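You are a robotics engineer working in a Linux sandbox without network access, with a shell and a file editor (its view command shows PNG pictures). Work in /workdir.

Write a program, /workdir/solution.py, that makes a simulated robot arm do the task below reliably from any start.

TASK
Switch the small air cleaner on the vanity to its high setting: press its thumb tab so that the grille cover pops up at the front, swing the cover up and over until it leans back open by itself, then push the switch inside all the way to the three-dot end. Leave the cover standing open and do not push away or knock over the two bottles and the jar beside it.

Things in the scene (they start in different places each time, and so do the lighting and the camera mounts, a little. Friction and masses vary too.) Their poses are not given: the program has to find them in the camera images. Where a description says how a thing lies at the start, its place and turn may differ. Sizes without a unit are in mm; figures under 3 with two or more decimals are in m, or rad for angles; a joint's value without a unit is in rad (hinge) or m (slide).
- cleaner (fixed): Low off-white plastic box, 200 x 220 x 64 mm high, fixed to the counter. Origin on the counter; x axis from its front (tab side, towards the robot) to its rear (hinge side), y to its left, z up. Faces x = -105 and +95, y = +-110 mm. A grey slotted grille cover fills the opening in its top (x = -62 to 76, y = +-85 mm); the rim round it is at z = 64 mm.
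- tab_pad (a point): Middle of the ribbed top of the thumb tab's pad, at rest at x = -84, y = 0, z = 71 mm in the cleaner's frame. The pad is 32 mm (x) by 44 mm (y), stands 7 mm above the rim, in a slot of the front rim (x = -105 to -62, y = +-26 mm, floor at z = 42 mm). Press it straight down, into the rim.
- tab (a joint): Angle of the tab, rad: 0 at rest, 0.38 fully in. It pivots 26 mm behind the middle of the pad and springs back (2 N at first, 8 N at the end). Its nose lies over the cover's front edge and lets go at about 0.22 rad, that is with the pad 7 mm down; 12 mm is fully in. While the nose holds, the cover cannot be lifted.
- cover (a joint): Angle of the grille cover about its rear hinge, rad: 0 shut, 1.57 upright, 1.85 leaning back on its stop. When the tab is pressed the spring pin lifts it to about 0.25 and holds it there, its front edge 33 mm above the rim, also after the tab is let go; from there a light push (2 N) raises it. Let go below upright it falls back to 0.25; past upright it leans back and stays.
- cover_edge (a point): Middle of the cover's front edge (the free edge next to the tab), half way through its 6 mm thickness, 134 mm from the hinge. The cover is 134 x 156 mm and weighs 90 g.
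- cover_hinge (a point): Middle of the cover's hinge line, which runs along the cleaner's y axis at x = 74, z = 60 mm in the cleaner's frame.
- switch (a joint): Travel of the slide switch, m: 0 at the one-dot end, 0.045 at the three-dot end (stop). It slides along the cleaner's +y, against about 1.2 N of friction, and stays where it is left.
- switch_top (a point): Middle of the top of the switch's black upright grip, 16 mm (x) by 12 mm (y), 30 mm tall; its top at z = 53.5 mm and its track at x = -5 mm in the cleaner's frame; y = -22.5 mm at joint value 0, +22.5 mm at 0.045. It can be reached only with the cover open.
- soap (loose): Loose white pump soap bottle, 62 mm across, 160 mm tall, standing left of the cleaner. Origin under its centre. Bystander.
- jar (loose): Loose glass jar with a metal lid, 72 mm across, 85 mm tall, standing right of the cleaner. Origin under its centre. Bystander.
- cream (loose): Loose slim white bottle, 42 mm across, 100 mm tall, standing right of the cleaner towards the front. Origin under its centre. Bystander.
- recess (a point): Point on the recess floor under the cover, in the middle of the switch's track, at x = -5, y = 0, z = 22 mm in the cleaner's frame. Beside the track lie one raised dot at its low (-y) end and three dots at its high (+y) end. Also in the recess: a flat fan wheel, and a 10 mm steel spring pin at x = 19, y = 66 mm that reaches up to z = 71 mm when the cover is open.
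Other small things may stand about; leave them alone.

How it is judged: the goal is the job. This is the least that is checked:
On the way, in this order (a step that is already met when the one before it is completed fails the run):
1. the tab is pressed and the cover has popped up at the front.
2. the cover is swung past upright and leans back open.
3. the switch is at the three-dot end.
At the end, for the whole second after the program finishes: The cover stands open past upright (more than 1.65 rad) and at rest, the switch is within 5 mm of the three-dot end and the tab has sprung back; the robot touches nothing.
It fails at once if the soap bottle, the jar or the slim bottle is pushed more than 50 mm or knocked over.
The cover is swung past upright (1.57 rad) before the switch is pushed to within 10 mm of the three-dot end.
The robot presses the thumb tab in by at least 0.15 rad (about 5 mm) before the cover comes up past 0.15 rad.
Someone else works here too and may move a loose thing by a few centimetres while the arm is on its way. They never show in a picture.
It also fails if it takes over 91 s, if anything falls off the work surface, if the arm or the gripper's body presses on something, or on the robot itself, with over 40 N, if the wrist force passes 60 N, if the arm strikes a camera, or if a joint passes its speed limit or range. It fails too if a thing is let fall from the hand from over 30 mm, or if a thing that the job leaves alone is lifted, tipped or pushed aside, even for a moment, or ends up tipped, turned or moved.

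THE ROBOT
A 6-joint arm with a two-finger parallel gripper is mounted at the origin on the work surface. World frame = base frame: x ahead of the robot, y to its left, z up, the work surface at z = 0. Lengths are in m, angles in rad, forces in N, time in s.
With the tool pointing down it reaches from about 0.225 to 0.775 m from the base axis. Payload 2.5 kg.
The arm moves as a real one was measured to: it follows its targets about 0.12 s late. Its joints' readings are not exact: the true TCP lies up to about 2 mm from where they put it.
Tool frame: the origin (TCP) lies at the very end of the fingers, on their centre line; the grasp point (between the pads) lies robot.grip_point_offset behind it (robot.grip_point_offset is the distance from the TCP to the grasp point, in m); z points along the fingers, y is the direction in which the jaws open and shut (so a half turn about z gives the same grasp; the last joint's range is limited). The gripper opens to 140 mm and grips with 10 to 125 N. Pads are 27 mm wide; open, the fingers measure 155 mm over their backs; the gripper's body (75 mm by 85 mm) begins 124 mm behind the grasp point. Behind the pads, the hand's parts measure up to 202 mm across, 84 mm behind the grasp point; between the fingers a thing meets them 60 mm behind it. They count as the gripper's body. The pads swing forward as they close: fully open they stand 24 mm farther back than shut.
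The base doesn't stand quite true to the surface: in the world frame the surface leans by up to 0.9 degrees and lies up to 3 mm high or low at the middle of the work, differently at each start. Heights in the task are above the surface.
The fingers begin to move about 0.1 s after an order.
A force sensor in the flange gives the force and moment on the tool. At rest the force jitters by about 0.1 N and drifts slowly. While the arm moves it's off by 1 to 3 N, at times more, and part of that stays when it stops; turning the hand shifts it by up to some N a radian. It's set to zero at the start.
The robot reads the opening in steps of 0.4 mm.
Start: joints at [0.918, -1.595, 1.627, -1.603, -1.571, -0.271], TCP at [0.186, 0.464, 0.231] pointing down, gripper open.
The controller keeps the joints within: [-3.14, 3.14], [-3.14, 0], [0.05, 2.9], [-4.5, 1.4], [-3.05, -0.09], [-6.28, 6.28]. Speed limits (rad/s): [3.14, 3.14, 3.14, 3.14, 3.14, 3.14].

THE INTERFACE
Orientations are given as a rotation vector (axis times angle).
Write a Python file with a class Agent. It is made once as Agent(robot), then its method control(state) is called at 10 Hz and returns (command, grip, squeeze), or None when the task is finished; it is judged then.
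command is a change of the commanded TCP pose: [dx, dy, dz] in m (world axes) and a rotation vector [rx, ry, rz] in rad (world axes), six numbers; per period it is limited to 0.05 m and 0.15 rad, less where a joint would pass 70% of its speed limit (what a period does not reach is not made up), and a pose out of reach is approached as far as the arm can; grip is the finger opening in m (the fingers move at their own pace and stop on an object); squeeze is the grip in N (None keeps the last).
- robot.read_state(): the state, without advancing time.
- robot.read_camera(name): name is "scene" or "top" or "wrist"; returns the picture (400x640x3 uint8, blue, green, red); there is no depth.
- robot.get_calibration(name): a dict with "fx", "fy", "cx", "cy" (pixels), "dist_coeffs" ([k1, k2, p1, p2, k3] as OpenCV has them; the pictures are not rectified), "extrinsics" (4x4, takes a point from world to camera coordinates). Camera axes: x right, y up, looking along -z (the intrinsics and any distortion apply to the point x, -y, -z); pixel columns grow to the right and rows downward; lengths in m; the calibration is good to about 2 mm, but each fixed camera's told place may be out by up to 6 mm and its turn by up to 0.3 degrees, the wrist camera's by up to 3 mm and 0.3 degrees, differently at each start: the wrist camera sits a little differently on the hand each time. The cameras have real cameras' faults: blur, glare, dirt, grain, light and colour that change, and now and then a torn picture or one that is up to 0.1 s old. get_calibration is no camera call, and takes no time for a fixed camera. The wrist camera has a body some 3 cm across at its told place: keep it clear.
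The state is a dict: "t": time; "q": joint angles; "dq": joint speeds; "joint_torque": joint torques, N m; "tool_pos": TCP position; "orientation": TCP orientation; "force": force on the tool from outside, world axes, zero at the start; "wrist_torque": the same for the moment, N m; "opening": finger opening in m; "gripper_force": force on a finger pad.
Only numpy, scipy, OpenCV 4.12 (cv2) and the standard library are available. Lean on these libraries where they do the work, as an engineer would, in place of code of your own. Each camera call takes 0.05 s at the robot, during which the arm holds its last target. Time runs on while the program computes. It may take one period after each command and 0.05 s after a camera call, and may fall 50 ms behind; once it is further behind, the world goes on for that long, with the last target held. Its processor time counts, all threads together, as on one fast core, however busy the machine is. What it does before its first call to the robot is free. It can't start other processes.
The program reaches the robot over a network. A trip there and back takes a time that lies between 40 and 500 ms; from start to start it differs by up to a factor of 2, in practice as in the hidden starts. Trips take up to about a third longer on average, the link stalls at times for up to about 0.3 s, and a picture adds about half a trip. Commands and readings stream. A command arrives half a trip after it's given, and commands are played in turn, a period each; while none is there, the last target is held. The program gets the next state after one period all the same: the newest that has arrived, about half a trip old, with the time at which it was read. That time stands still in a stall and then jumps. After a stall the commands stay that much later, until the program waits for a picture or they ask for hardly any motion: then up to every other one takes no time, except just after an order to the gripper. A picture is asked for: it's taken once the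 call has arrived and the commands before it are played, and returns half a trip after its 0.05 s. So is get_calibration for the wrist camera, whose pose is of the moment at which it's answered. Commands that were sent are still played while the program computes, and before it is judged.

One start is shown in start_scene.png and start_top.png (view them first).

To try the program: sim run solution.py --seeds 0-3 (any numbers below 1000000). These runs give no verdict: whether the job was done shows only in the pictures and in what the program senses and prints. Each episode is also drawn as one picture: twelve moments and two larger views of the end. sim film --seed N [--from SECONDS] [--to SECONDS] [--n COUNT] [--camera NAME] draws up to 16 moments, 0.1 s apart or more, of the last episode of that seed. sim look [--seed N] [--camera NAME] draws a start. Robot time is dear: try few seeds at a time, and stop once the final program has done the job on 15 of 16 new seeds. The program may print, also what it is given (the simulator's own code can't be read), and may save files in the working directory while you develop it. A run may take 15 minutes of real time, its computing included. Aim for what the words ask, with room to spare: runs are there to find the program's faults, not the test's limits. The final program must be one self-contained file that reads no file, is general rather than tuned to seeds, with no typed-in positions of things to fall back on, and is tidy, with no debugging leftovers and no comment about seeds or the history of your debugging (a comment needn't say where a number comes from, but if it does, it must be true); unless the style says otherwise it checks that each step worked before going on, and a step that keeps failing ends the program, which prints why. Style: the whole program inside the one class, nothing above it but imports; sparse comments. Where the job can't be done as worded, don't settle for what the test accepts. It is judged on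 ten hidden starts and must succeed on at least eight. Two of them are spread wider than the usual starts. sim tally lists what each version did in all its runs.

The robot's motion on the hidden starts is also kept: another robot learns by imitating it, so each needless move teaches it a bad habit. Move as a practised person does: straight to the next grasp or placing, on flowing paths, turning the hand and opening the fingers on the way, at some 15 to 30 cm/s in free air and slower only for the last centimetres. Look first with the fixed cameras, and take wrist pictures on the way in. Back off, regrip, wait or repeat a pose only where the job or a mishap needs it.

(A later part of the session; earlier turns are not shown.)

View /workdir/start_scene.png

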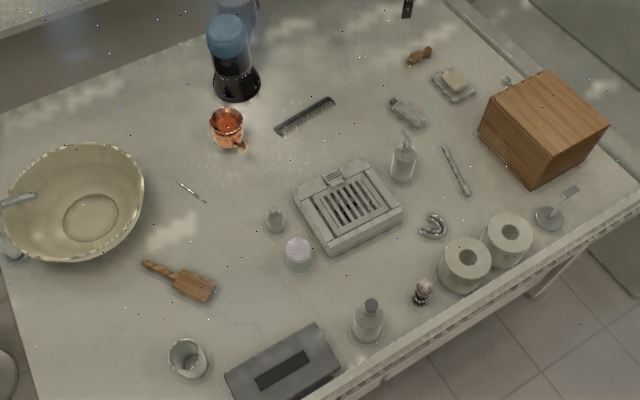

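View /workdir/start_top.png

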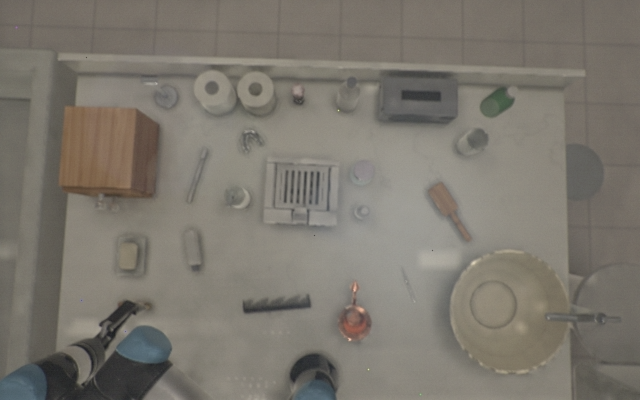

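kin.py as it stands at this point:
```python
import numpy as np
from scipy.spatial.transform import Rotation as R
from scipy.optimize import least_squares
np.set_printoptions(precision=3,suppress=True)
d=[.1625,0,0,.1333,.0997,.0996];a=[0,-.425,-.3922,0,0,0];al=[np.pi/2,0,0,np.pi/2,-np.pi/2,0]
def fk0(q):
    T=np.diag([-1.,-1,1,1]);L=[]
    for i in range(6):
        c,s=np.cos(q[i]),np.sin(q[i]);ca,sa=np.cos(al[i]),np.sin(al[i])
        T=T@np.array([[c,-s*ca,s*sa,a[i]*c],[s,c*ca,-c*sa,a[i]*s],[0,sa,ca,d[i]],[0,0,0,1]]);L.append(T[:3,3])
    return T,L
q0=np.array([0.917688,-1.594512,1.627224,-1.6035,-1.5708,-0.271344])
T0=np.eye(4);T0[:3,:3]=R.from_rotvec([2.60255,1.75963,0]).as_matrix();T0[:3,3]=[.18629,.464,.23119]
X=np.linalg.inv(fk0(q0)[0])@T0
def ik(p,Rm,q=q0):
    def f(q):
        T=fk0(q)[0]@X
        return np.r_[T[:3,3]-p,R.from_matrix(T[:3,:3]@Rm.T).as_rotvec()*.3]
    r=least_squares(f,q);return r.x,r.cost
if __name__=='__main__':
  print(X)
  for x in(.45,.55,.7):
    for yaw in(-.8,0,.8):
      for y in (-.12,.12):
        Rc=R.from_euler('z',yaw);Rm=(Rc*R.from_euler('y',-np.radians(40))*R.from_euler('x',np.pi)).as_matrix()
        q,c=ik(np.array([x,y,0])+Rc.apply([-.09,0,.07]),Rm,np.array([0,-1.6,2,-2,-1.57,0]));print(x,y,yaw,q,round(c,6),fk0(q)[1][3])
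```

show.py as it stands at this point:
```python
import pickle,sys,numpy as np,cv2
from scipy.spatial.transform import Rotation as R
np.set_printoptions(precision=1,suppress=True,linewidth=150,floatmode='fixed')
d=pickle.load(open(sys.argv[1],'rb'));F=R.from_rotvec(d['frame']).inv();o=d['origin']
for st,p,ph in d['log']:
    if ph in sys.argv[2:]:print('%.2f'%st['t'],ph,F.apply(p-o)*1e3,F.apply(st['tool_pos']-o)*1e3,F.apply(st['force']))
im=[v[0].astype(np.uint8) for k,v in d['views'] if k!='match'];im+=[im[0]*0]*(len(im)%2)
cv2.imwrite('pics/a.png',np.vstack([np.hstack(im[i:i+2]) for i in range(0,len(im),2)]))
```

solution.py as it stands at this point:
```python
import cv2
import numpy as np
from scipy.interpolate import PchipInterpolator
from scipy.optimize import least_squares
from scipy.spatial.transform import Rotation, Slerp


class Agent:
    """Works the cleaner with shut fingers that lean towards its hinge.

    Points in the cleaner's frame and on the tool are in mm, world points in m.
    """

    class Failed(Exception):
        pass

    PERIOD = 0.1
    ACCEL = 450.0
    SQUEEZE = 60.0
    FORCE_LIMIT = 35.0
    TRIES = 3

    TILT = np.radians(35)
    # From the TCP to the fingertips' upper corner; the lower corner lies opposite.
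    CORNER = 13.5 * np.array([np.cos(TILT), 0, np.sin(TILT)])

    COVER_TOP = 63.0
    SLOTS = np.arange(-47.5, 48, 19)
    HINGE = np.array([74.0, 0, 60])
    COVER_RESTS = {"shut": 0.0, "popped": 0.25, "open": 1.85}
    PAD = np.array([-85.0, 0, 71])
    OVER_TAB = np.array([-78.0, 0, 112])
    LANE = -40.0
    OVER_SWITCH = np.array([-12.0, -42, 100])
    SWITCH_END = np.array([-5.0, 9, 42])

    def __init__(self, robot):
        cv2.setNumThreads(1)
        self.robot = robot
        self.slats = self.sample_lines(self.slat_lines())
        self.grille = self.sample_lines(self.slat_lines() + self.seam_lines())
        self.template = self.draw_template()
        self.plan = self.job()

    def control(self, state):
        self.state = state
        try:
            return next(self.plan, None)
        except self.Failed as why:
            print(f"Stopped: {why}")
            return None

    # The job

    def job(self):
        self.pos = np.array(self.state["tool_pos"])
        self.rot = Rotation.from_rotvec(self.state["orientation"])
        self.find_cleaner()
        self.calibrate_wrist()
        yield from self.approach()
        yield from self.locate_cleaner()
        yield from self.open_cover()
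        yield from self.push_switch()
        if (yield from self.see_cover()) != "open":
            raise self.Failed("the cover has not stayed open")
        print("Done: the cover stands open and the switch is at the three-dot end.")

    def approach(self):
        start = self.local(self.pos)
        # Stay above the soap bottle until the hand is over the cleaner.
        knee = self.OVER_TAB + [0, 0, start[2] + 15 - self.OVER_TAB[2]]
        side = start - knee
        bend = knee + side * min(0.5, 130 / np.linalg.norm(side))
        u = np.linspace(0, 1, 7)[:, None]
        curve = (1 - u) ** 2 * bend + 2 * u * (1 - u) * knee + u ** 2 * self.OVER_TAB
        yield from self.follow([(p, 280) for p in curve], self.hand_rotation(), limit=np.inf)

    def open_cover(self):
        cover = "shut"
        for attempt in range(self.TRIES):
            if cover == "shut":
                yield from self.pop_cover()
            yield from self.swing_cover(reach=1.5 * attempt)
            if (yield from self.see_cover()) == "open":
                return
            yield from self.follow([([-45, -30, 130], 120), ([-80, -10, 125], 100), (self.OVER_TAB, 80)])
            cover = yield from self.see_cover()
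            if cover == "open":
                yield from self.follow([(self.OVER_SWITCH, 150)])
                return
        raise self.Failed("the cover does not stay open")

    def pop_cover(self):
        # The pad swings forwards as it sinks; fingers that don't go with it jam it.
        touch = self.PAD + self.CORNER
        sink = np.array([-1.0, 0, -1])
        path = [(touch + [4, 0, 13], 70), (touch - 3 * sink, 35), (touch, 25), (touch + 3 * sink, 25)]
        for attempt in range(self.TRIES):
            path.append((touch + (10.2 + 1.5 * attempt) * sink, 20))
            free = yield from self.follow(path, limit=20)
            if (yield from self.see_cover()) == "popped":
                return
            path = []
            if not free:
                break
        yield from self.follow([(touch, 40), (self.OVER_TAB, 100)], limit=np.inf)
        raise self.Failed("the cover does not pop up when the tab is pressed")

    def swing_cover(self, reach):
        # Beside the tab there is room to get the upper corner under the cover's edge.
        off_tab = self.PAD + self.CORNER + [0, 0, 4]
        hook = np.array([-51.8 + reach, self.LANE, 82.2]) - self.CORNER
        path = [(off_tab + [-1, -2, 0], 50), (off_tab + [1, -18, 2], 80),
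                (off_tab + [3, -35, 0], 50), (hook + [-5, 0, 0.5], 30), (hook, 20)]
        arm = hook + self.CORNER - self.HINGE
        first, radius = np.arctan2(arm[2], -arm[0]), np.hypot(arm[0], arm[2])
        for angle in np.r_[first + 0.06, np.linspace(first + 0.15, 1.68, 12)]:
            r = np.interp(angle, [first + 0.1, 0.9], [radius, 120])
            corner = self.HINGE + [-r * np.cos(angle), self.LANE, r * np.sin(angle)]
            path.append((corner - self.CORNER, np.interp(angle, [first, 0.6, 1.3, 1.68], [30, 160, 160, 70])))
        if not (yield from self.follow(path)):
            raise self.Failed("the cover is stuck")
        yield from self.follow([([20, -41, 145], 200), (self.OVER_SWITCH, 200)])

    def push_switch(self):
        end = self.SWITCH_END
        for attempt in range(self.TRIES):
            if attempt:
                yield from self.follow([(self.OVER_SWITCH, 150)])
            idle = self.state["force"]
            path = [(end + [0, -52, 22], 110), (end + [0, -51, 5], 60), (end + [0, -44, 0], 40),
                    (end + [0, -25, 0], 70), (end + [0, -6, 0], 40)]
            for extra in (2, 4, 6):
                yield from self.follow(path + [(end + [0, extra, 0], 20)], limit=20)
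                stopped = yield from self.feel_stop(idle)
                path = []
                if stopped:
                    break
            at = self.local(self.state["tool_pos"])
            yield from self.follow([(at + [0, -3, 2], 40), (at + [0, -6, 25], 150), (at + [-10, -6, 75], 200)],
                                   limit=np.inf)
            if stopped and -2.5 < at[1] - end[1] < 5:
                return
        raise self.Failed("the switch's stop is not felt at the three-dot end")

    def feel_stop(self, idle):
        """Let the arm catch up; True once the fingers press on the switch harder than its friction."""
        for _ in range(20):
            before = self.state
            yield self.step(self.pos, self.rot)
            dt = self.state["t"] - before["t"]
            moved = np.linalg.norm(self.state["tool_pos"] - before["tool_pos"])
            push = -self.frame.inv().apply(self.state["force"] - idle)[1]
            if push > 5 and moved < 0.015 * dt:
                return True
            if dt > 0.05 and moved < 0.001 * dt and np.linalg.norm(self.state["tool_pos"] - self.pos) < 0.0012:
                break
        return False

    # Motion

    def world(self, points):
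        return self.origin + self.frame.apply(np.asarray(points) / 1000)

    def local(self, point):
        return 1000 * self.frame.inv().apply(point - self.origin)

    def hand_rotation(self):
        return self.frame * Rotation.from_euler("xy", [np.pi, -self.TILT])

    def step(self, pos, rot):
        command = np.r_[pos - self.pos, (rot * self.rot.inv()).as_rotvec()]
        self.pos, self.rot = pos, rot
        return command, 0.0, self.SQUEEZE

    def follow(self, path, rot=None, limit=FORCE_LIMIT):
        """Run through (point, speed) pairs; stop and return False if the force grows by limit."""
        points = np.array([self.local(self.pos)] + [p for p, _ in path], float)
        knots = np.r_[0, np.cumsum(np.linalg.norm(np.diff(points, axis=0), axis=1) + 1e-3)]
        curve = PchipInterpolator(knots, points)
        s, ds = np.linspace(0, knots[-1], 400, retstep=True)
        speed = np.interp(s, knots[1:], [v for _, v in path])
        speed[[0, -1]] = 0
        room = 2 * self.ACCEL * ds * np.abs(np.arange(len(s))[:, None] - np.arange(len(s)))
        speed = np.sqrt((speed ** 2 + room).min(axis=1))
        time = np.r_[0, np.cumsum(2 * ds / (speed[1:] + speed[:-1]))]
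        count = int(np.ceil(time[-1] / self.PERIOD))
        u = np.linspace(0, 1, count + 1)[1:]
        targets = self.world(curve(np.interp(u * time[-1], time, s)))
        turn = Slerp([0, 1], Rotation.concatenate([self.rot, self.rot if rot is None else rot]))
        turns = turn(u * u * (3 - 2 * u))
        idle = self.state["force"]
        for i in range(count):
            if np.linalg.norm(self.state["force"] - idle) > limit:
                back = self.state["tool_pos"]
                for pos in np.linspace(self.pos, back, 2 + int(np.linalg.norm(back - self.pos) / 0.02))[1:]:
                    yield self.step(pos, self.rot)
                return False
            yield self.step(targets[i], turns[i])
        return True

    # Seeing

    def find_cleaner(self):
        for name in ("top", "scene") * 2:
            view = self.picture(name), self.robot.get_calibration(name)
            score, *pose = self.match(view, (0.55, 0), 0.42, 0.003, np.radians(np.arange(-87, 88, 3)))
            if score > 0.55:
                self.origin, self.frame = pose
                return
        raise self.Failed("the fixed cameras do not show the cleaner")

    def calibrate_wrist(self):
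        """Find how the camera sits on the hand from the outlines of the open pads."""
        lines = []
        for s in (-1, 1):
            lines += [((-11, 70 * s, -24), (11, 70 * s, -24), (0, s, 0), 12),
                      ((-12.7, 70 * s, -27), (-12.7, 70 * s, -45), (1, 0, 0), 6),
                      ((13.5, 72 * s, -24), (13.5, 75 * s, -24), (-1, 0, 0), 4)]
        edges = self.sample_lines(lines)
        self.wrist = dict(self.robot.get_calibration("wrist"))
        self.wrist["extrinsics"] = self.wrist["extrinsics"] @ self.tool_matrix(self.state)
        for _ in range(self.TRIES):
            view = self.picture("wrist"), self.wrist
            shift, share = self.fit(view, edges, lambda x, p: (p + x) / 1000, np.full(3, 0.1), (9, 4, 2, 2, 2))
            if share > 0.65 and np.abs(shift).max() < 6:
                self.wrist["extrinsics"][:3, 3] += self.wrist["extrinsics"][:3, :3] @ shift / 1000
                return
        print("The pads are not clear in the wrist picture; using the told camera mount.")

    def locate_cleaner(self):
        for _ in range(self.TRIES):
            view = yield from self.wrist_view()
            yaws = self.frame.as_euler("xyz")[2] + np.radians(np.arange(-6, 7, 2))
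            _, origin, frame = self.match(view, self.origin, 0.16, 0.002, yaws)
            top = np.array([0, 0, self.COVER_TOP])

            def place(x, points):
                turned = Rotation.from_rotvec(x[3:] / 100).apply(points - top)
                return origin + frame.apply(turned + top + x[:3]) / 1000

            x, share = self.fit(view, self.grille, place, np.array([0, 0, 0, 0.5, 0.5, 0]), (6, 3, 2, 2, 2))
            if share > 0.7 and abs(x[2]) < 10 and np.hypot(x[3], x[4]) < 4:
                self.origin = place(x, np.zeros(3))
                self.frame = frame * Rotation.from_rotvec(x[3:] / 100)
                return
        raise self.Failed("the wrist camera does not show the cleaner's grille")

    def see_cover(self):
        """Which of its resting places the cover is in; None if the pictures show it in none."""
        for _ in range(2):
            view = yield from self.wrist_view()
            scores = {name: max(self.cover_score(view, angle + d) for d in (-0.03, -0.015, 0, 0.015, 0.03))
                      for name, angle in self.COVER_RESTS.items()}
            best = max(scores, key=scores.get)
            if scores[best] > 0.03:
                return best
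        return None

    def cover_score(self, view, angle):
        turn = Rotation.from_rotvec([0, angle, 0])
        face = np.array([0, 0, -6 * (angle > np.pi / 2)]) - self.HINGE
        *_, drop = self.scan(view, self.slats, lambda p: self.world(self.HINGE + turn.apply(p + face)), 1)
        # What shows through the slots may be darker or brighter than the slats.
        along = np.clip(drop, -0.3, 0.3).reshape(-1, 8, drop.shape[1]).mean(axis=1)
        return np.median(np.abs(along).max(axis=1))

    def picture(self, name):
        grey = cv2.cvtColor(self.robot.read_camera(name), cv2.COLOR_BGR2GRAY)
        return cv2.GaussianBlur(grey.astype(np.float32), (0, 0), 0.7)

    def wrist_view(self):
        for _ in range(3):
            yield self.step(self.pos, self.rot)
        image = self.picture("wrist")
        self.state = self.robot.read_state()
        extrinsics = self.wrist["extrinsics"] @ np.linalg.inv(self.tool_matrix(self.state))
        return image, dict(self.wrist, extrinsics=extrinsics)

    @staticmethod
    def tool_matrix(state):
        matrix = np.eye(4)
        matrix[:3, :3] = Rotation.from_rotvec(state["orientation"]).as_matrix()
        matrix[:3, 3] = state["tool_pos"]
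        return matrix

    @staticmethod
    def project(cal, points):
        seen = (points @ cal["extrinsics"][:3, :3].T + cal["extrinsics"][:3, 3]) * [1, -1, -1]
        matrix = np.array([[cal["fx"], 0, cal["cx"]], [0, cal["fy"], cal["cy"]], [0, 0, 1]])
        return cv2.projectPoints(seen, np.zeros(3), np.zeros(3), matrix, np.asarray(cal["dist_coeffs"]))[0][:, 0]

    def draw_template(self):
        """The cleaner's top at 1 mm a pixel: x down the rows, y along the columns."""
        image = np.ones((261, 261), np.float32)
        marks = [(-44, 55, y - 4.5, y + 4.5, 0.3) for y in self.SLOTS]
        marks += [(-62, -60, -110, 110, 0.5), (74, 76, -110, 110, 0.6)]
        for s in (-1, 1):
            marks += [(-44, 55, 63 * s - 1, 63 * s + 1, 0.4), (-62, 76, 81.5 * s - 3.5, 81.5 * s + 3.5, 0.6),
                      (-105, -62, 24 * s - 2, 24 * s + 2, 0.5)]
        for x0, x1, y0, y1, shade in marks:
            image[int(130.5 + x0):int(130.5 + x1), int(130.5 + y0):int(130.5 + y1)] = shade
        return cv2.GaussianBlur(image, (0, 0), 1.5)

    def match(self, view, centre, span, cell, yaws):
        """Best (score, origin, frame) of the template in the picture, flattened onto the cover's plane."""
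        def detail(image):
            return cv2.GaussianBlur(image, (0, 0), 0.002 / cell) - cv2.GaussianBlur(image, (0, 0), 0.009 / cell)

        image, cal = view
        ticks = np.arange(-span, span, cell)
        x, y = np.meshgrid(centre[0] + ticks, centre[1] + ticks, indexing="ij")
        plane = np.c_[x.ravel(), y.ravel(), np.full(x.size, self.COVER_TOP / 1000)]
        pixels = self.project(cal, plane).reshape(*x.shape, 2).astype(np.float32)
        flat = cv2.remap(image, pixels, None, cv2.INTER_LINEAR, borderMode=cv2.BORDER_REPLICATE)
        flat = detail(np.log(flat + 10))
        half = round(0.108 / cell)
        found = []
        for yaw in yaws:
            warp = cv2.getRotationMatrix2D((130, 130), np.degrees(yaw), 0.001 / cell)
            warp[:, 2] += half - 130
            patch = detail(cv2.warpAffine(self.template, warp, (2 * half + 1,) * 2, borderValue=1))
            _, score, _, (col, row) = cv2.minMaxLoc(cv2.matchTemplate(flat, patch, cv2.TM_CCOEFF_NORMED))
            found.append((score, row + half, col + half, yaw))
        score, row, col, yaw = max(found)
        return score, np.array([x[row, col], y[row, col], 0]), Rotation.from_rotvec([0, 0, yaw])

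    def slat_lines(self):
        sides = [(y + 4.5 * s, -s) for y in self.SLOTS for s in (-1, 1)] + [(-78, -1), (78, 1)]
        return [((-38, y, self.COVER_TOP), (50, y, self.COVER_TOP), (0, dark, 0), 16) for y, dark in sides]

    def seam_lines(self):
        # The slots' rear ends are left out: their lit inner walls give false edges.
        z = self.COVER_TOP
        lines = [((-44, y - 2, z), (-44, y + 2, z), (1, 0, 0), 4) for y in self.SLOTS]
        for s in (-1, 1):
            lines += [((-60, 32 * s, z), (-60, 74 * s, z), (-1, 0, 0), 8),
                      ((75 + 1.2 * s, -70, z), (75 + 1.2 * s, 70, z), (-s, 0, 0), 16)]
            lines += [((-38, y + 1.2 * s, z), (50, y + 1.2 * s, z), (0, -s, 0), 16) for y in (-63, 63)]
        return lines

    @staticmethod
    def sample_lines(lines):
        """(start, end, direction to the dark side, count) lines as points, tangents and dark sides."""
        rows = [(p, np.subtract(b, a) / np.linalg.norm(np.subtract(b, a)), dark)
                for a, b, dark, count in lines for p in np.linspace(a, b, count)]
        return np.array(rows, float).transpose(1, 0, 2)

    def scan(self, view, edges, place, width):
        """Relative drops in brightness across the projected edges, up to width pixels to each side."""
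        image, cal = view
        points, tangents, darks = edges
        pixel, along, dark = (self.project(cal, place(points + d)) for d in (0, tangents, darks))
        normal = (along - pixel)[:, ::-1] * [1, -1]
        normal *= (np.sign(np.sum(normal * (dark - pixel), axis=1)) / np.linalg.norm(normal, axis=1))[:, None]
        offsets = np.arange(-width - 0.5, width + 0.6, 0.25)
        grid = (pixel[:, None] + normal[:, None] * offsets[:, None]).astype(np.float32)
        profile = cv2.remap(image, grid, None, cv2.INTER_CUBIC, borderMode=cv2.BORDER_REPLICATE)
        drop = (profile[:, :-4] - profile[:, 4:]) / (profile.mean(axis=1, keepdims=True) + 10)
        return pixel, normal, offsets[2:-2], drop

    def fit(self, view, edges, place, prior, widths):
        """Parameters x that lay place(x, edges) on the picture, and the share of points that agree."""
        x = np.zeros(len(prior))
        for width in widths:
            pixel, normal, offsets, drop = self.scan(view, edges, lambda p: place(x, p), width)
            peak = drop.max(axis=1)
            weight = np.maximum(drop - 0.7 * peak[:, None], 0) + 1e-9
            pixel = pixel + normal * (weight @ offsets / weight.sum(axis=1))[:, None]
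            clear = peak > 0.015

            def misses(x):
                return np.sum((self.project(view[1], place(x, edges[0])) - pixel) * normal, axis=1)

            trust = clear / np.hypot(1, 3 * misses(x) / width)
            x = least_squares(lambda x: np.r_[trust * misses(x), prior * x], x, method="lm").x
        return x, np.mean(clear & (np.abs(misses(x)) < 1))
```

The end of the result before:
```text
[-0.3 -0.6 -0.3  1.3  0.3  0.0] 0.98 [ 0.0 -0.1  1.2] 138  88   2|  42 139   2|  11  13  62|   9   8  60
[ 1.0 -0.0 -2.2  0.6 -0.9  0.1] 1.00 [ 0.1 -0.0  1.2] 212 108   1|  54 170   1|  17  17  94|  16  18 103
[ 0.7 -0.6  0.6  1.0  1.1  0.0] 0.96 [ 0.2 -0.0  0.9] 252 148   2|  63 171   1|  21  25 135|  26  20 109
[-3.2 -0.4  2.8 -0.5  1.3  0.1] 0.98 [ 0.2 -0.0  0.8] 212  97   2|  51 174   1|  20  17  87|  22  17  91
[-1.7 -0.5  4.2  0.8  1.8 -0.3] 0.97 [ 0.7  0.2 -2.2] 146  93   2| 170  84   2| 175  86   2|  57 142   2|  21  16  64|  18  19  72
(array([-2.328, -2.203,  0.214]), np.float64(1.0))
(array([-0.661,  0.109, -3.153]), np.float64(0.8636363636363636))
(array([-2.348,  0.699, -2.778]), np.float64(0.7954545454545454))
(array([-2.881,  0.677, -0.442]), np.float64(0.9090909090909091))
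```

```bash
cd /workdir; rm -f looks.txt; for s in $(seq 10 49); do echo "$s $(sim look --seed $s --camera top | cut -d' ' -f2)" >> looks.txt; done; python3 - <<'E'
import cv2,numpy as np
im=[]
for l in open('looks.txt'):
    s,f=l.split();i=cv2.imread(f)[90:290,210:410].copy();cv2.putText(i,s,(3,15),0,.55,(0,0,255),2);im.append(i)
cv2.imwrite('pics/a.png',np.vstack([np.hstack(im[i:i+8]) for i in range(0,40,8)]))
E
```

View /workdir/pics/a.png

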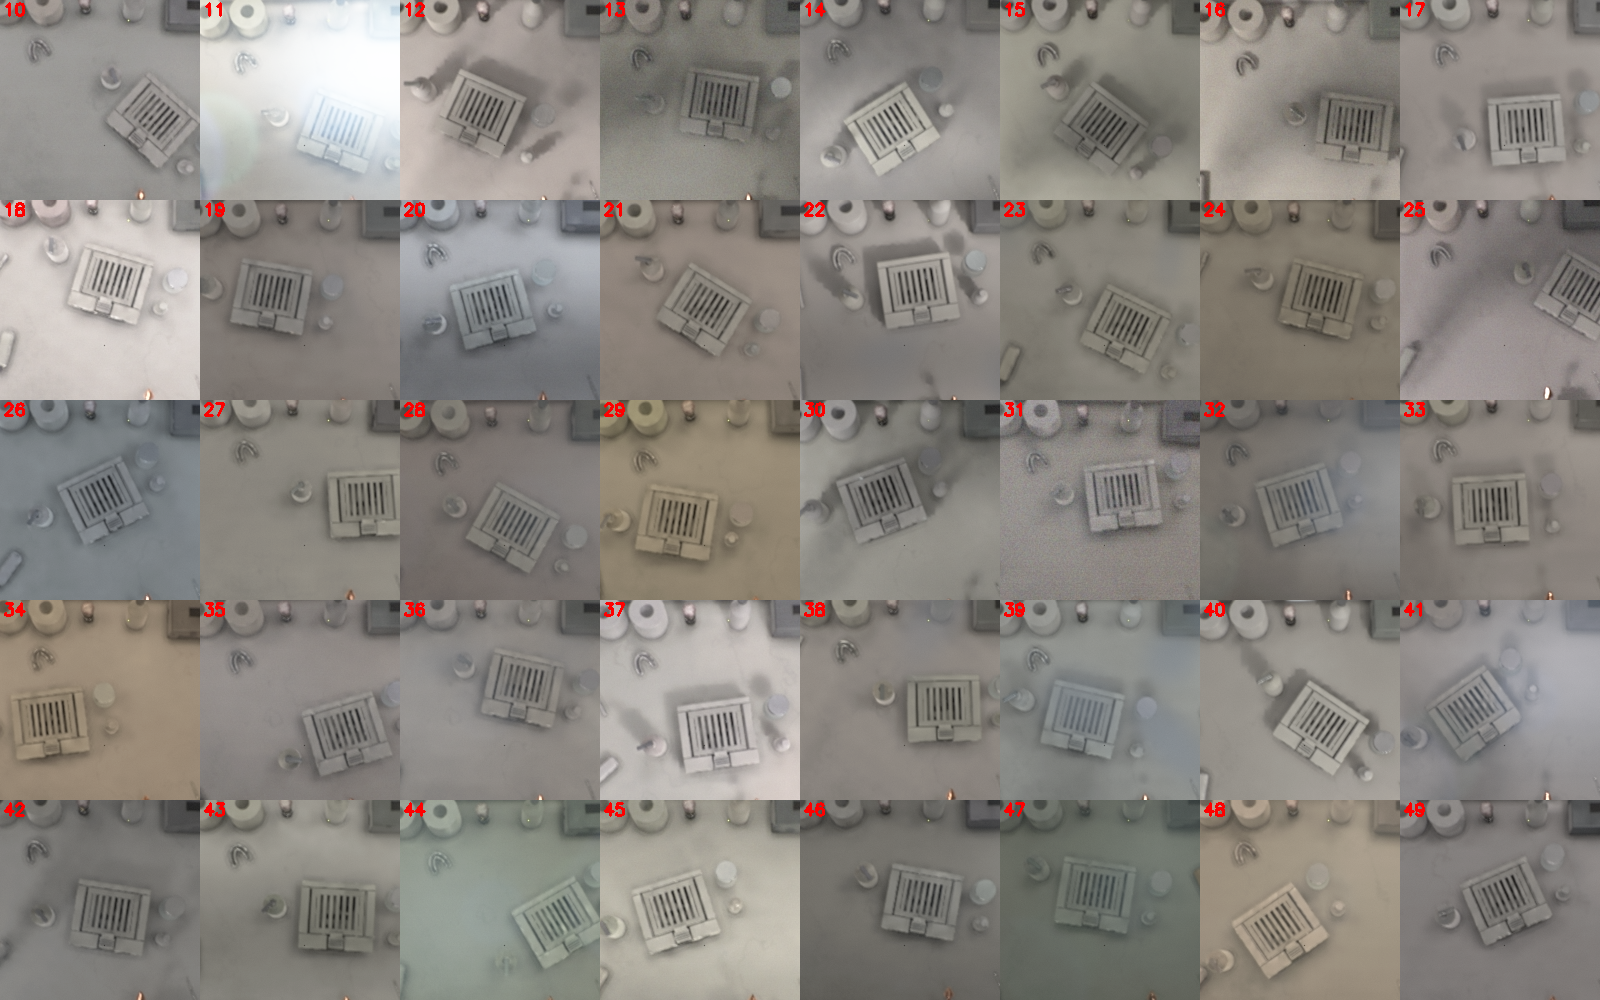

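```bash
cd /workdir; cat solution.py devtail.py > dev.py; sim run dev.py --seeds 10,11,25,31,44,48
```

```text
seed 10: ran (19.5 s, 0.33 s of it while the program computed)
  peaks (forces smoothed over 0.04 s; joint_speed as a share of its limit): {'wrist_N': 17.35, 'joint_speed': 0.32}
  printed:
    match 0.79 [ 0.52 -0.15  0.  ] -39
    fit [-2.67 -1.82 -0.28] 0.86
    match 0.77 [ 0.528 -0.152  0.   ] -39
    fit [-2.   -0.42  0.25  0.55  1.37 -1.54] 0.96
    t 8.3 popped [0.051, 0.171, 0.001]
    t 13.6 open [0.016, 0.018, 0.072]
    stop True [-4.9  8.8 41.9] [ -3.9 -14.3   3.9]
    t 17.9 open [0.02, 0.022, 0.093]
    Done: the cover stands open and the switch is at the three-dot end.
    data/r_1799216884_11310.pkl
seed 11: ran (18.34 s, 0.29 s of it while the program computed)
  peaks (forces smoothed over 0.04 s; joint_speed as a share of its limit): {'wrist_N': 11.1, 'joint_speed': 0.32}
  printed:
    match 0.79 [ 0.505 -0.084  0.   ] -21
    fit [-2.92  1.37 -0.48] 0.95
    match 0.77 [ 0.513 -0.084  0.   ] -19
    fit [-0.11  0.32 -2.91 -0.51 -0.01 -2.03] 1.0
    t 7.7 popped [0.063, 0.181, 0.002]
    t 12.8 open [0.019, 0.02, 0.1]
    stop True [-4.9  9.3 42.1] [-1.4 -9.   1.1]
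    t 16.9 open [0.019, 0.017, 0.11]
    Done: the cover stands open and the switch is at the three-dot end.
    data/r_1799216881_11314.pkl
seed 25: ran (20.41 s, 0.17 s of it while the program computed)
  peaks (forces smoothed over 0.04 s; joint_speed as a share of its limit): {'wrist_N': 13.2, 'joint_speed': 0.3}
  printed:
    match 0.85 [ 0.592 -0.228  0.   ] -33
    fit [-2.12 -2.04 -0.17] 0.91
    match 0.77 [ 0.602 -0.228  0.   ] -33
    fit [-3.22 -1.05  3.03 -0.83  1.39  1.5 ] 0.99
    t 9.0 popped [0.041, 0.141, 0.004]
    t 14.4 open [0.017, 0.026, 0.177]
    stop True [-4.9  8.8 42.1] [ -0.8 -12.3   1.1]
    t 18.9 open [0.023, 0.026, 0.085]
    Done: the cover stands open and the switch is at the three-dot end.
    data/r_1799216883_11311.pkl
seed 31: ran (18.26 s, 0.23 s of it while the program computed)
  peaks (forces smoothed over 0.04 s; joint_speed as a share of its limit): {'wrist_N': 11.1, 'joint_speed': 0.29}
  printed:
    match 0.79 [ 0.637 -0.054  0.   ] 9
    fit [ 0.88  2.63 -1.34] 0.98
    match 0.75 [ 0.635 -0.052  0.   ] 9
    fit [-4.07 -0.47  2.54  0.2  -1.46 -1.64] 0.93
    t 7.5 popped [0.063, 0.164, 0.003]
    t 12.7 open [0.017, 0.017, 0.08]
    stop True [-5.   9.5 42.1] [ 3.4 -8.1 -4.2]
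    t 16.8 open [0.021, 0.019, 0.08]
    Done: the cover stands open and the switch is at the three-dot end.
    data/r_1799216880_11313.pkl
seed 44: ran (20.31 s, 0.12 s of it while the program computed)
  peaks (forces smoothed over 0.04 s; joint_speed as a share of its limit): {'wrist_N': 17.88, 'joint_speed': 0.37}
  printed:
    match 0.81 [ 0.538 -0.147  0.   ] 30
    fit [-1.49 -1.58 -3.43] 0.86
    match 0.78 [ 0.536 -0.145  0.   ] 28
    fit [ 0.1  -0.62  0.02 -1.16  0.2   1.15] 0.94
    t 8.7 popped [0.048, 0.158, 0.001]
    t 14.2 open [0.019, 0.02, 0.072]
    stop True [-5.1  9.9 42.2] [  7.1 -13.   -9.7]
    t 18.8 open [0.023, 0.021, 0.06]
    Done: the cover stands open and the switch is at the three-dot end.
    data/r_1799216915_12595.pkl
seed 48: ran (19.74 s, 0.19 s of it while the program computed)
  peaks (forces smoothed over 0.04 s; joint_speed as a share of its limit): {'wrist_N': 15.5, 'joint_speed': 0.36}
  printed:
    match 0.83 [0.502 0.099 0.   ] 36
    fit [ 2.11 -1.69 -0.9 ] 0.86
    match 0.76 [0.498 0.105 0.   ] 36
    fit [-0.51  0.06 -3.53  0.04  0.25  1.02] 0.94
    t 8.3 popped [0.044, 0.155, 0.001]
    t 13.7 open [0.018, 0.018, 0.115]
    stop True [-5.1  9.7 42.2] [  5.8 -10.6  -8.2]
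    t 18.2 open [0.02, 0.018, 0.098]
    Done: the cover stands open and the switch is at the three-dot end.
    data/r_1799216916_12673.pkl
seed 10 drawn, picture: /workdir/pics/film_17_10.png
seed 11 drawn, picture: /workdir/pics/film_17_11.png
seed 25 drawn, picture: /workdir/pics/film_17_25.png
seed 31 drawn, picture: /workdir/pics/film_17_31.png
seed 44 drawn, picture: /workdir/pics/film_17_44.png
seed 48 drawn, picture: /workdir/pics/film_17_48.png
6 run
```

```bash
cd /workdir; cat > mg.py <<'E'
import pickle,sys,glob,numpy as np
from scipy.spatial.transform import Rotation as R
np.set_printoptions(precision=2,suppress=True,linewidth=170)
for f in sys.argv[1:]:
    d=pickle.load(open(f,'rb'));F=R.from_rotvec(d['frame']).inv();o=d['origin']
    q=np.array([s['q'] for s,_,_ in d['log']]);print(f,'qmin',q.min(0),'qmax',q.max(0))
    L=np.array([np.r_[F.apply(s['tool_pos']-o)*1e3,F.apply(s['force'])] for s,p,ph in d['log'] if ph]);ph=np.array([ph for _,_,ph in d['log'] if ph])
    b=np.median(L[ph=='pop'][:5,3:],0);n=np.linalg.norm(L[:,3:]-b,axis=1)
    tab=(abs(L[:,1])<5)&(L[:,0]<-60);hook=(L[:,1]<-25)&(L[:,0]<-45)
    print('   tab %.1f hook %.1f arc %.1f'%(n[tab].max(),n[hook].max(),n[(ph=='swing')&~tab&~hook].max()),' '.join('%.1f:%.1f'%(78.74-l[2],(l[3:]-b)[2]) for l in L[tab&(L[:,2]<82)][:6]))
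E
python3 mg.py $(ls -t data/r_*|head -6); sim film --seed 48 --from 3.5 --to 18.5 --n 16 --camera scene
```

View /workdir/pics/film_17_48.png

View /workdir/pics/film_17_44.png

```text
data/r_1799216916_12673.pkl qmin [-0.73 -2.17  1.63 -2.76 -1.57 -1.31] qmax [ 0.92 -1.59  2.6  -1.6  -0.97 -0.27]
   tab 6.4 hook 2.7 arc 2.1 -1.7:0.3 0.0:3.7 1.7:6.1 3.7:6.0 9.6:4.2 9.6:4.0
data/r_1799216915_12595.pkl qmin [-1.11 -2.22  1.63 -2.44 -1.57 -1.64] qmax [ 0.92 -1.42  2.28 -1.56 -0.96 -0.27]
   tab 5.0 hook 2.8 arc 1.8 -2.1:0.6 -0.1:2.4 2.5:3.5 3.8:4.2 5.4:3.0 9.8:4.1
data/r_1799216884_11310.pkl qmin [-0.58 -2.2   1.63 -3.13 -1.75 -0.27] qmax [ 0.92 -1.48  2.58 -1.6  -1.57  0.27]
   tab 5.1 hook 2.4 arc 2.1 -2.9:-0.5 -0.5:1.2 0.9:3.6 2.3:4.5 3.7:4.4 4.9:3.1
data/r_1799216883_11311.pkl qmin [-0.69 -2.15  1.63 -3.09 -1.62 -0.4 ] qmax [ 0.92 -1.33  2.41 -1.6  -1.51  0.02]
   tab 4.0 hook 1.9 arc 1.8 -2.7:-0.0 -0.9:0.1 0.8:-0.0 2.7:1.9 4.1:2.3 9.6:3.0
data/r_1799216881_11314.pkl qmin [-0.66 -2.29  1.63 -3.16 -1.63 -0.35] qmax [ 0.92 -1.58  2.7  -1.6  -1.4  -0.05]
   tab 4.5 hook 2.8 arc 1.8 -0.1:-0.1 1.5:1.9 2.9:2.0 4.0:2.3 6.1:2.9 7.3:2.9
data/r_1799216880_11313.pkl qmin [-0.69 -2.05  1.63 -2.97 -1.58 -0.8 ] qmax [ 0.92 -1.36  2.42 -1.6  -1.13 -0.27]
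   tab 4.4 hook 3.3 arc 2.7 -0.6:-0.8 0.8:1.0 2.5:2.3 3.7:2.1 5.1:2.1 6.1:2.7
picture: /workdir/pics/part_1_48.png
```

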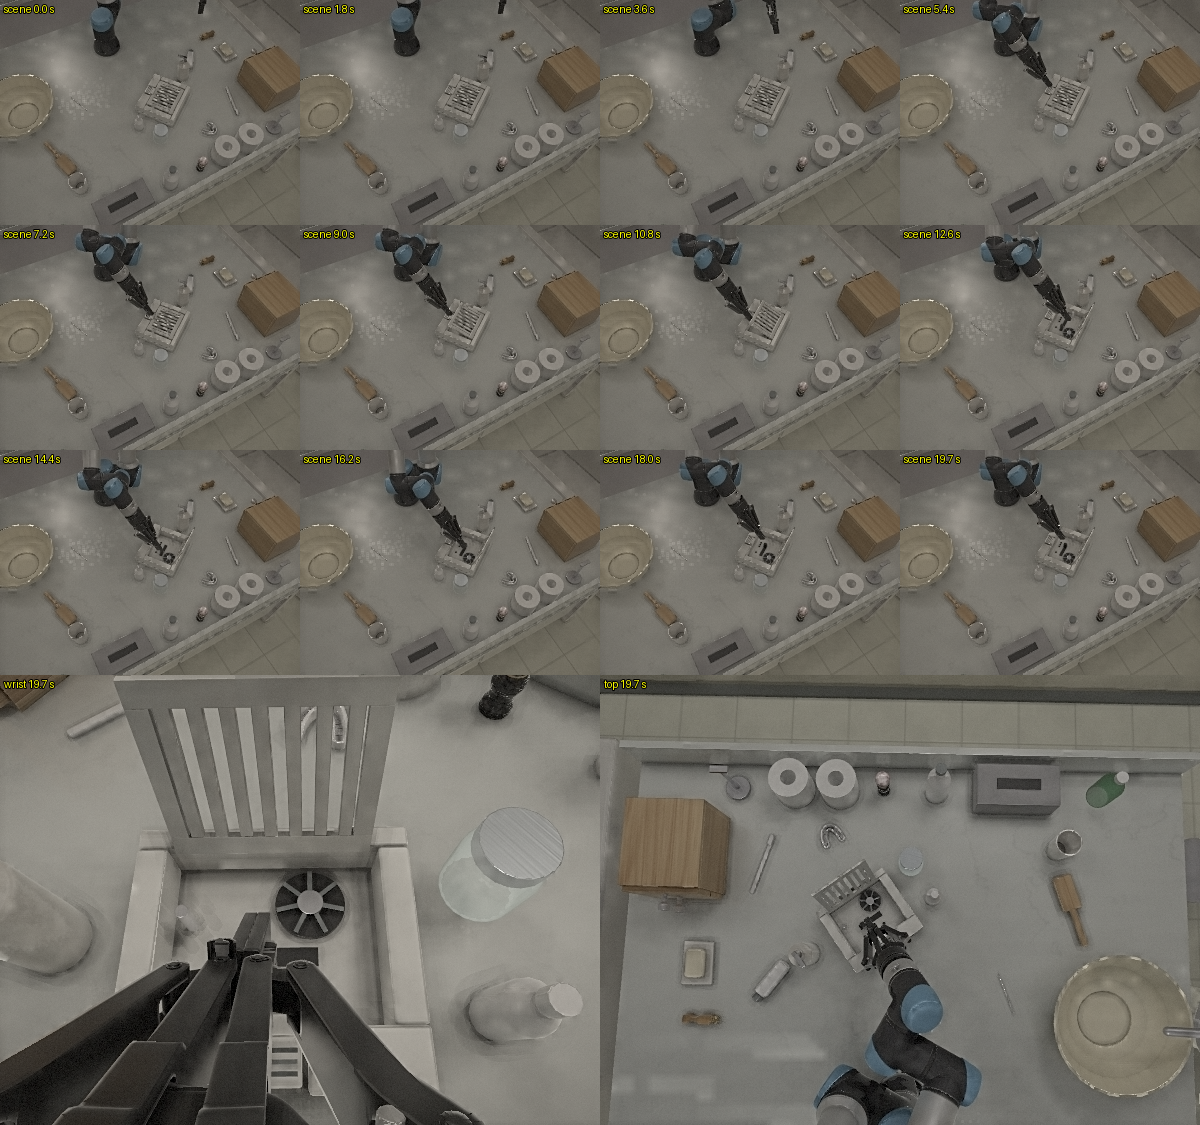

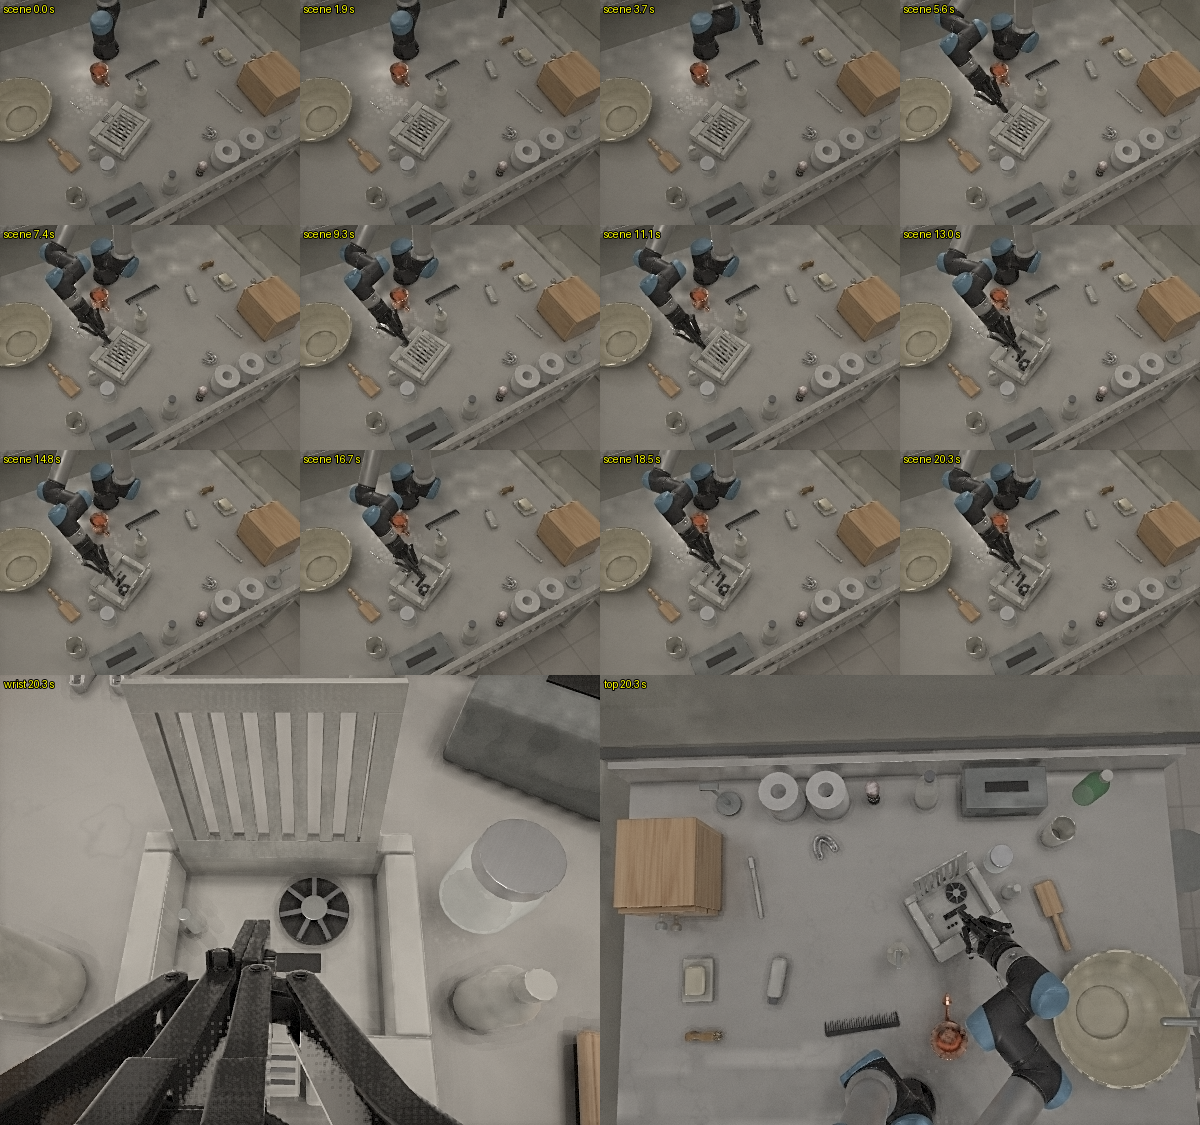

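```bash
cd /workdir; cat > kc.py <<'E'
from kin import *
from solution import Agent,Rotation
for x in(.44,.47,.5,.7):
  for y,yaw in((0,0),(.1,0),(.1,15),(-.1,-15),(0,20),(-.1,20),(0,45),(0,-45),(-.25,-45),(-.25,45),(.2,45),(.2,-45)):
    a=Agent(None);a.origin=np.array([x,y,0]);a.frame=R.from_euler('z',yaw,degrees=True);a.state={'force':np.zeros(3)}
    a.pos=T0[:3,3];a.rot=R.from_matrix(T0[:3,:3]);q=q0;Q=[q];C=0;rad=9
    for g in(a.approach(),a.follow([([-85,0,68],100)]),a.swing_cover(0),a.follow([([-5,-43,42],100),([-5,10,42],100)])):
        for c in g:
            q,c=ik(a.pos,a.rot.as_matrix(),q);Q.append(q);C=max(C,c);L=fk0(q)[1];rad=min(rad,np.hypot(*L[4][:2]))
    Q=np.array(Q);print(x,y,yaw,'elbow %.2f q4 %.2f q5 %.2f..%.2f speed %.2f wrist r %.3f err %.1e'%(Q[:,2].max(),Q[:,3].min(),Q[:,4].min(),Q[:,4].max(),abs(np.diff(Q,axis=0)).max()/.314,rad,C))
E
python3 kc.py
python3 - <<'E'
s=open('solution.py').read()
s=s.replace('''            if (yield from self.see_cover()) == "popped":
                return
''','''            if (yield from self.see_cover()) == "popped":
                # A deeper press than planned means that the cleaner stands lower than it looked.
                self.origin = self.world([0, 0, -1.5 * attempt])
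                return
''')
open('solution.py','w').write(s)
E
(cat solution.py devtail.py; cat <<'E'
B2=Agent
class Agent(B2):
    def swing_cover(s,reach):
        yield from super().swing_cover(reach if reach else -14)
E
) > miss.py; sim run miss.py --seeds 14
```

```text
0.44 0 0 elbow 2.78 q4 -2.92 q5 -1.59..-1.04 speed 0.49 wrist r 0.158 err 4.4e-16
0.44 0.1 0 elbow 2.81 q4 -3.09 q5 -1.61..-1.30 speed 0.34 wrist r 0.183 err 1.9e-15
0.44 0.1 15 elbow 2.78 q4 -2.93 q5 -1.58..-1.05 speed 0.44 wrist r 0.170 err 8.3e-16
0.44 -0.1 -15 elbow 2.80 q4 -2.99 q5 -1.61..-1.10 speed 0.47 wrist r 0.170 err 4.3e-16
0.44 0 20 elbow 2.71 q4 -2.55 q5 -1.58..-0.96 speed 0.53 wrist r 0.200 err 3.1e-16
0.44 -0.1 20 elbow 2.60 q4 -2.42 q5 -1.57..-0.96 speed 0.54 wrist r 0.197 err 2.5e-16
0.44 0 45 elbow 2.51 q4 -2.23 q5 -1.57..-0.96 speed 0.47 wrist r 0.241 err 2.1e-16
0.44 0 -45 elbow 2.65 q4 -2.95 q5 -2.09..-1.57 speed 0.29 wrist r 0.274 err 1.1e-15
0.44 -0.25 -45 elbow 2.71 q4 -3.14 q5 -1.67..-1.46 speed 0.35 wrist r 0.202 err 2.5e-15
0.44 -0.25 45 elbow 2.08 q4 -1.94 q5 -1.57..-0.98 speed 0.50 wrist r 0.229 err 2.4e-16
0.44 0.2 45 elbow 2.65 q4 -2.74 q5 -1.57..-0.97 speed 0.40 wrist r 0.241 err 4.1e-16
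0.44 0.2 -45 elbow 2.33 q4 -2.54 q5 -2.18..-1.57 speed 0.42 wrist r 0.410 err 1.1e-16
0.47 0 0 elbow 2.78 q4 -3.02 q5 -1.59..-1.11 speed 0.39 wrist r 0.188 err 2.5e-15
0.47 0.1 0 elbow 2.77 q4 -3.12 q5 -1.60..-1.35 speed 0.30 wrist r 0.212 err 4.8e-16
0.47 0.1 15 elbow 2.77 q4 -3.00 q5 -1.58..-1.09 speed 0.38 wrist r 0.199 err 3.9e-16
0.47 -0.1 -15 elbow 2.78 q4 -3.07 q5 -1.61..-1.17 speed 0.39 wrist r 0.199 err 5.6e-15
0.47 0 20 elbow 2.67 q4 -2.70 q5 -1.57..-0.97 speed 0.44 wrist r 0.223 err 8.7e-16
0.47 -0.1 20 elbow 2.55 q4 -2.52 q5 -1.57..-0.96 speed 0.48 wrist r 0.217 err 1.1e-15
0.47 0 45 elbow 2.46 q4 -2.30 q5 -1.57..-0.96 speed 0.43 wrist r 0.261 err 2.8e-16
0.47 0 -45 elbow 2.58 q4 -2.96 q5 -2.08..-1.57 speed 0.30 wrist r 0.299 err 4.7e-16
0.47 -0.25 -45 elbow 2.64 q4 -3.14 q5 -1.67..-1.53 speed 0.34 wrist r 0.222 err 5.5e-16
0.47 -0.25 45 elbow 2.06 q4 -1.97 q5 -1.57..-0.97 speed 0.46 wrist r 0.244 err 1.8e-16
0.47 0.2 45 elbow 2.61 q4 -2.78 q5 -1.57..-0.99 speed 0.35 wrist r 0.271 err 3.5e-16
0.47 0.2 -45 elbow 2.28 q4 -2.57 q5 -2.18..-1.57 speed 0.39 wrist r 0.424 err 4.2e-16
0.5 0 0 elbow 2.75 q4 -3.07 q5 -1.59..-1.16 speed 0.34 wrist r 0.218 err 6.2e-15
0.5 0.1 0 elbow 2.72 q4 -3.14 q5 -1.60..-1.38 speed 0.34 wrist r 0.239 err 4.7e-16
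0.5 0.1 15 elbow 2.73 q4 -3.04 q5 -1.58..-1.13 speed 0.33 wrist r 0.229 err 3.5e-15
0.5 -0.1 -15 elbow 2.74 q4 -3.11 q5 -1.61..-1.24 speed 0.33 wrist r 0.226 err 1.4e-15
0.5 0 20 elbow 2.64 q4 -2.79 q5 -1.57..-0.99 speed 0.40 wrist r 0.245 err 5.2e-16
0.5 -0.1 20 elbow 2.52 q4 -2.62 q5 -1.57..-0.96 speed 0.43 wrist r 0.237 err 3.1e-16
0.5 0 45 elbow 2.40 q4 -2.36 q5 -1.57..-0.96 speed 0.39 wrist r 0.280 err 2.0e-16
0.5 0 -45 elbow 2.51 q4 -2.97 q5 -2.07..-1.57 speed 0.29 wrist r 0.325 err 1.3e-15
0.5 -0.25 -45 elbow 2.58 q4 -3.14 q5 -1.67..-1.57 speed 0.34 wrist r 0.242 err 5.7e-16
0.5 -0.25 45 elbow 2.05 q4 -2.00 q5 -1.57..-0.97 speed 0.42 wrist r 0.258 err 1.0e-15
0.5 0.2 45 elbow 2.55 q4 -2.81 q5 -1.57..-1.00 speed 0.33 wrist r 0.301 err 2.2e-16
0.5 0.2 -45 elbow 2.23 q4 -2.59 q5 -2.18..-1.57 speed 0.36 wrist r 0.435 err 6.5e-16
0.7 0 0 elbow 2.29 q4 -3.02 q5 -1.58..-1.34 speed 0.31 wrist r 0.370 err 3.3e-16
0.7 0.1 0 elbow 2.26 q4 -3.03 q5 -1.59..-1.47 speed 0.31 wrist r 0.400 err 4.0e-16
0.7 0.1 15 elbow 2.26 q4 -2.99 q5 -1.58..-1.25 speed 0.31 wrist r 0.394 err 4.5e-16
0.7 -0.1 -15 elbow 2.26 q4 -3.03 q5 -1.60..-1.45 speed 0.29 wrist r 0.354 err 4.9e-16
0.7 0 20 elbow 2.22 q4 -2.87 q5 -1.57..-1.10 speed 0.27 wrist r 0.369 err 6.9e-16
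0.7 -0.1 20 elbow 2.13 q4 -2.76 q5 -1.57..-1.04 speed 0.26 wrist r 0.350 err 6.7e-16
0.7 0 45 elbow 1.95 q4 -2.49 q5 -1.57..-0.97 speed 0.26 wrist r 0.383 err 1.5e-16
0.7 0 -45 elbow 2.04 q4 -2.84 q5 -2.04..-1.57 speed 0.21 wrist r 0.422 err 2.4e-16
0.7 -0.25 -45 elbow 2.08 q4 -2.97 q5 -1.80..-1.57 speed 0.23 wrist r 0.351 err 3.4e-16
0.7 -0.25 45 elbow 1.95 q4 -2.09 q5 -1.57..-0.96 speed 0.29 wrist r 0.343 err 5.8e-16
0.7 0.2 45 elbow 2.07 q4 -2.74 q5 -1.57..-1.05 speed 0.24 wrist r 0.431 err 6.2e-16
0.7 0.2 -45 elbow 1.77 q4 -2.56 q5 -2.15..-1.57 speed 0.25 wrist r 0.483 err 2.2e-16
seed 14: ran (26.12 s, 0.19 s of it while the program computed)
  peaks (forces smoothed over 0.04 s; joint_speed as a share of its limit): {'wrist_N': 17.14, 'joint_speed': 0.39}
  printed:
    match 0.85 [0.493 0.051 0.   ] 33
    fit [-2.04  0.42 -0.02] 1.0
    match 0.81 [0.495 0.047 0.   ] 33
    fit [-1.33 -0.82  1.52 -1.12 -0.01  1.75] 1.0
    t 7.5 popped [0.047, 0.197, 0.002]
    t 12.9 popped [0.041, 0.172, 0.002]
    t 15.0 popped [0.11, 0.224, 0.002]
    t 20.3 open [0.015, 0.02, 0.058]
    stop True [-5.   9.7 42.4] [  7.2 -10.4  -6.4]
    t 24.6 open [0.02, 0.026, 0.068]
    Done: the cover stands open and the switch is at the three-dot end.
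    data/r_1799217060_17235.pkl
seed 14 drawn, picture: /workdir/pics/film_18_14.png
1 run
```

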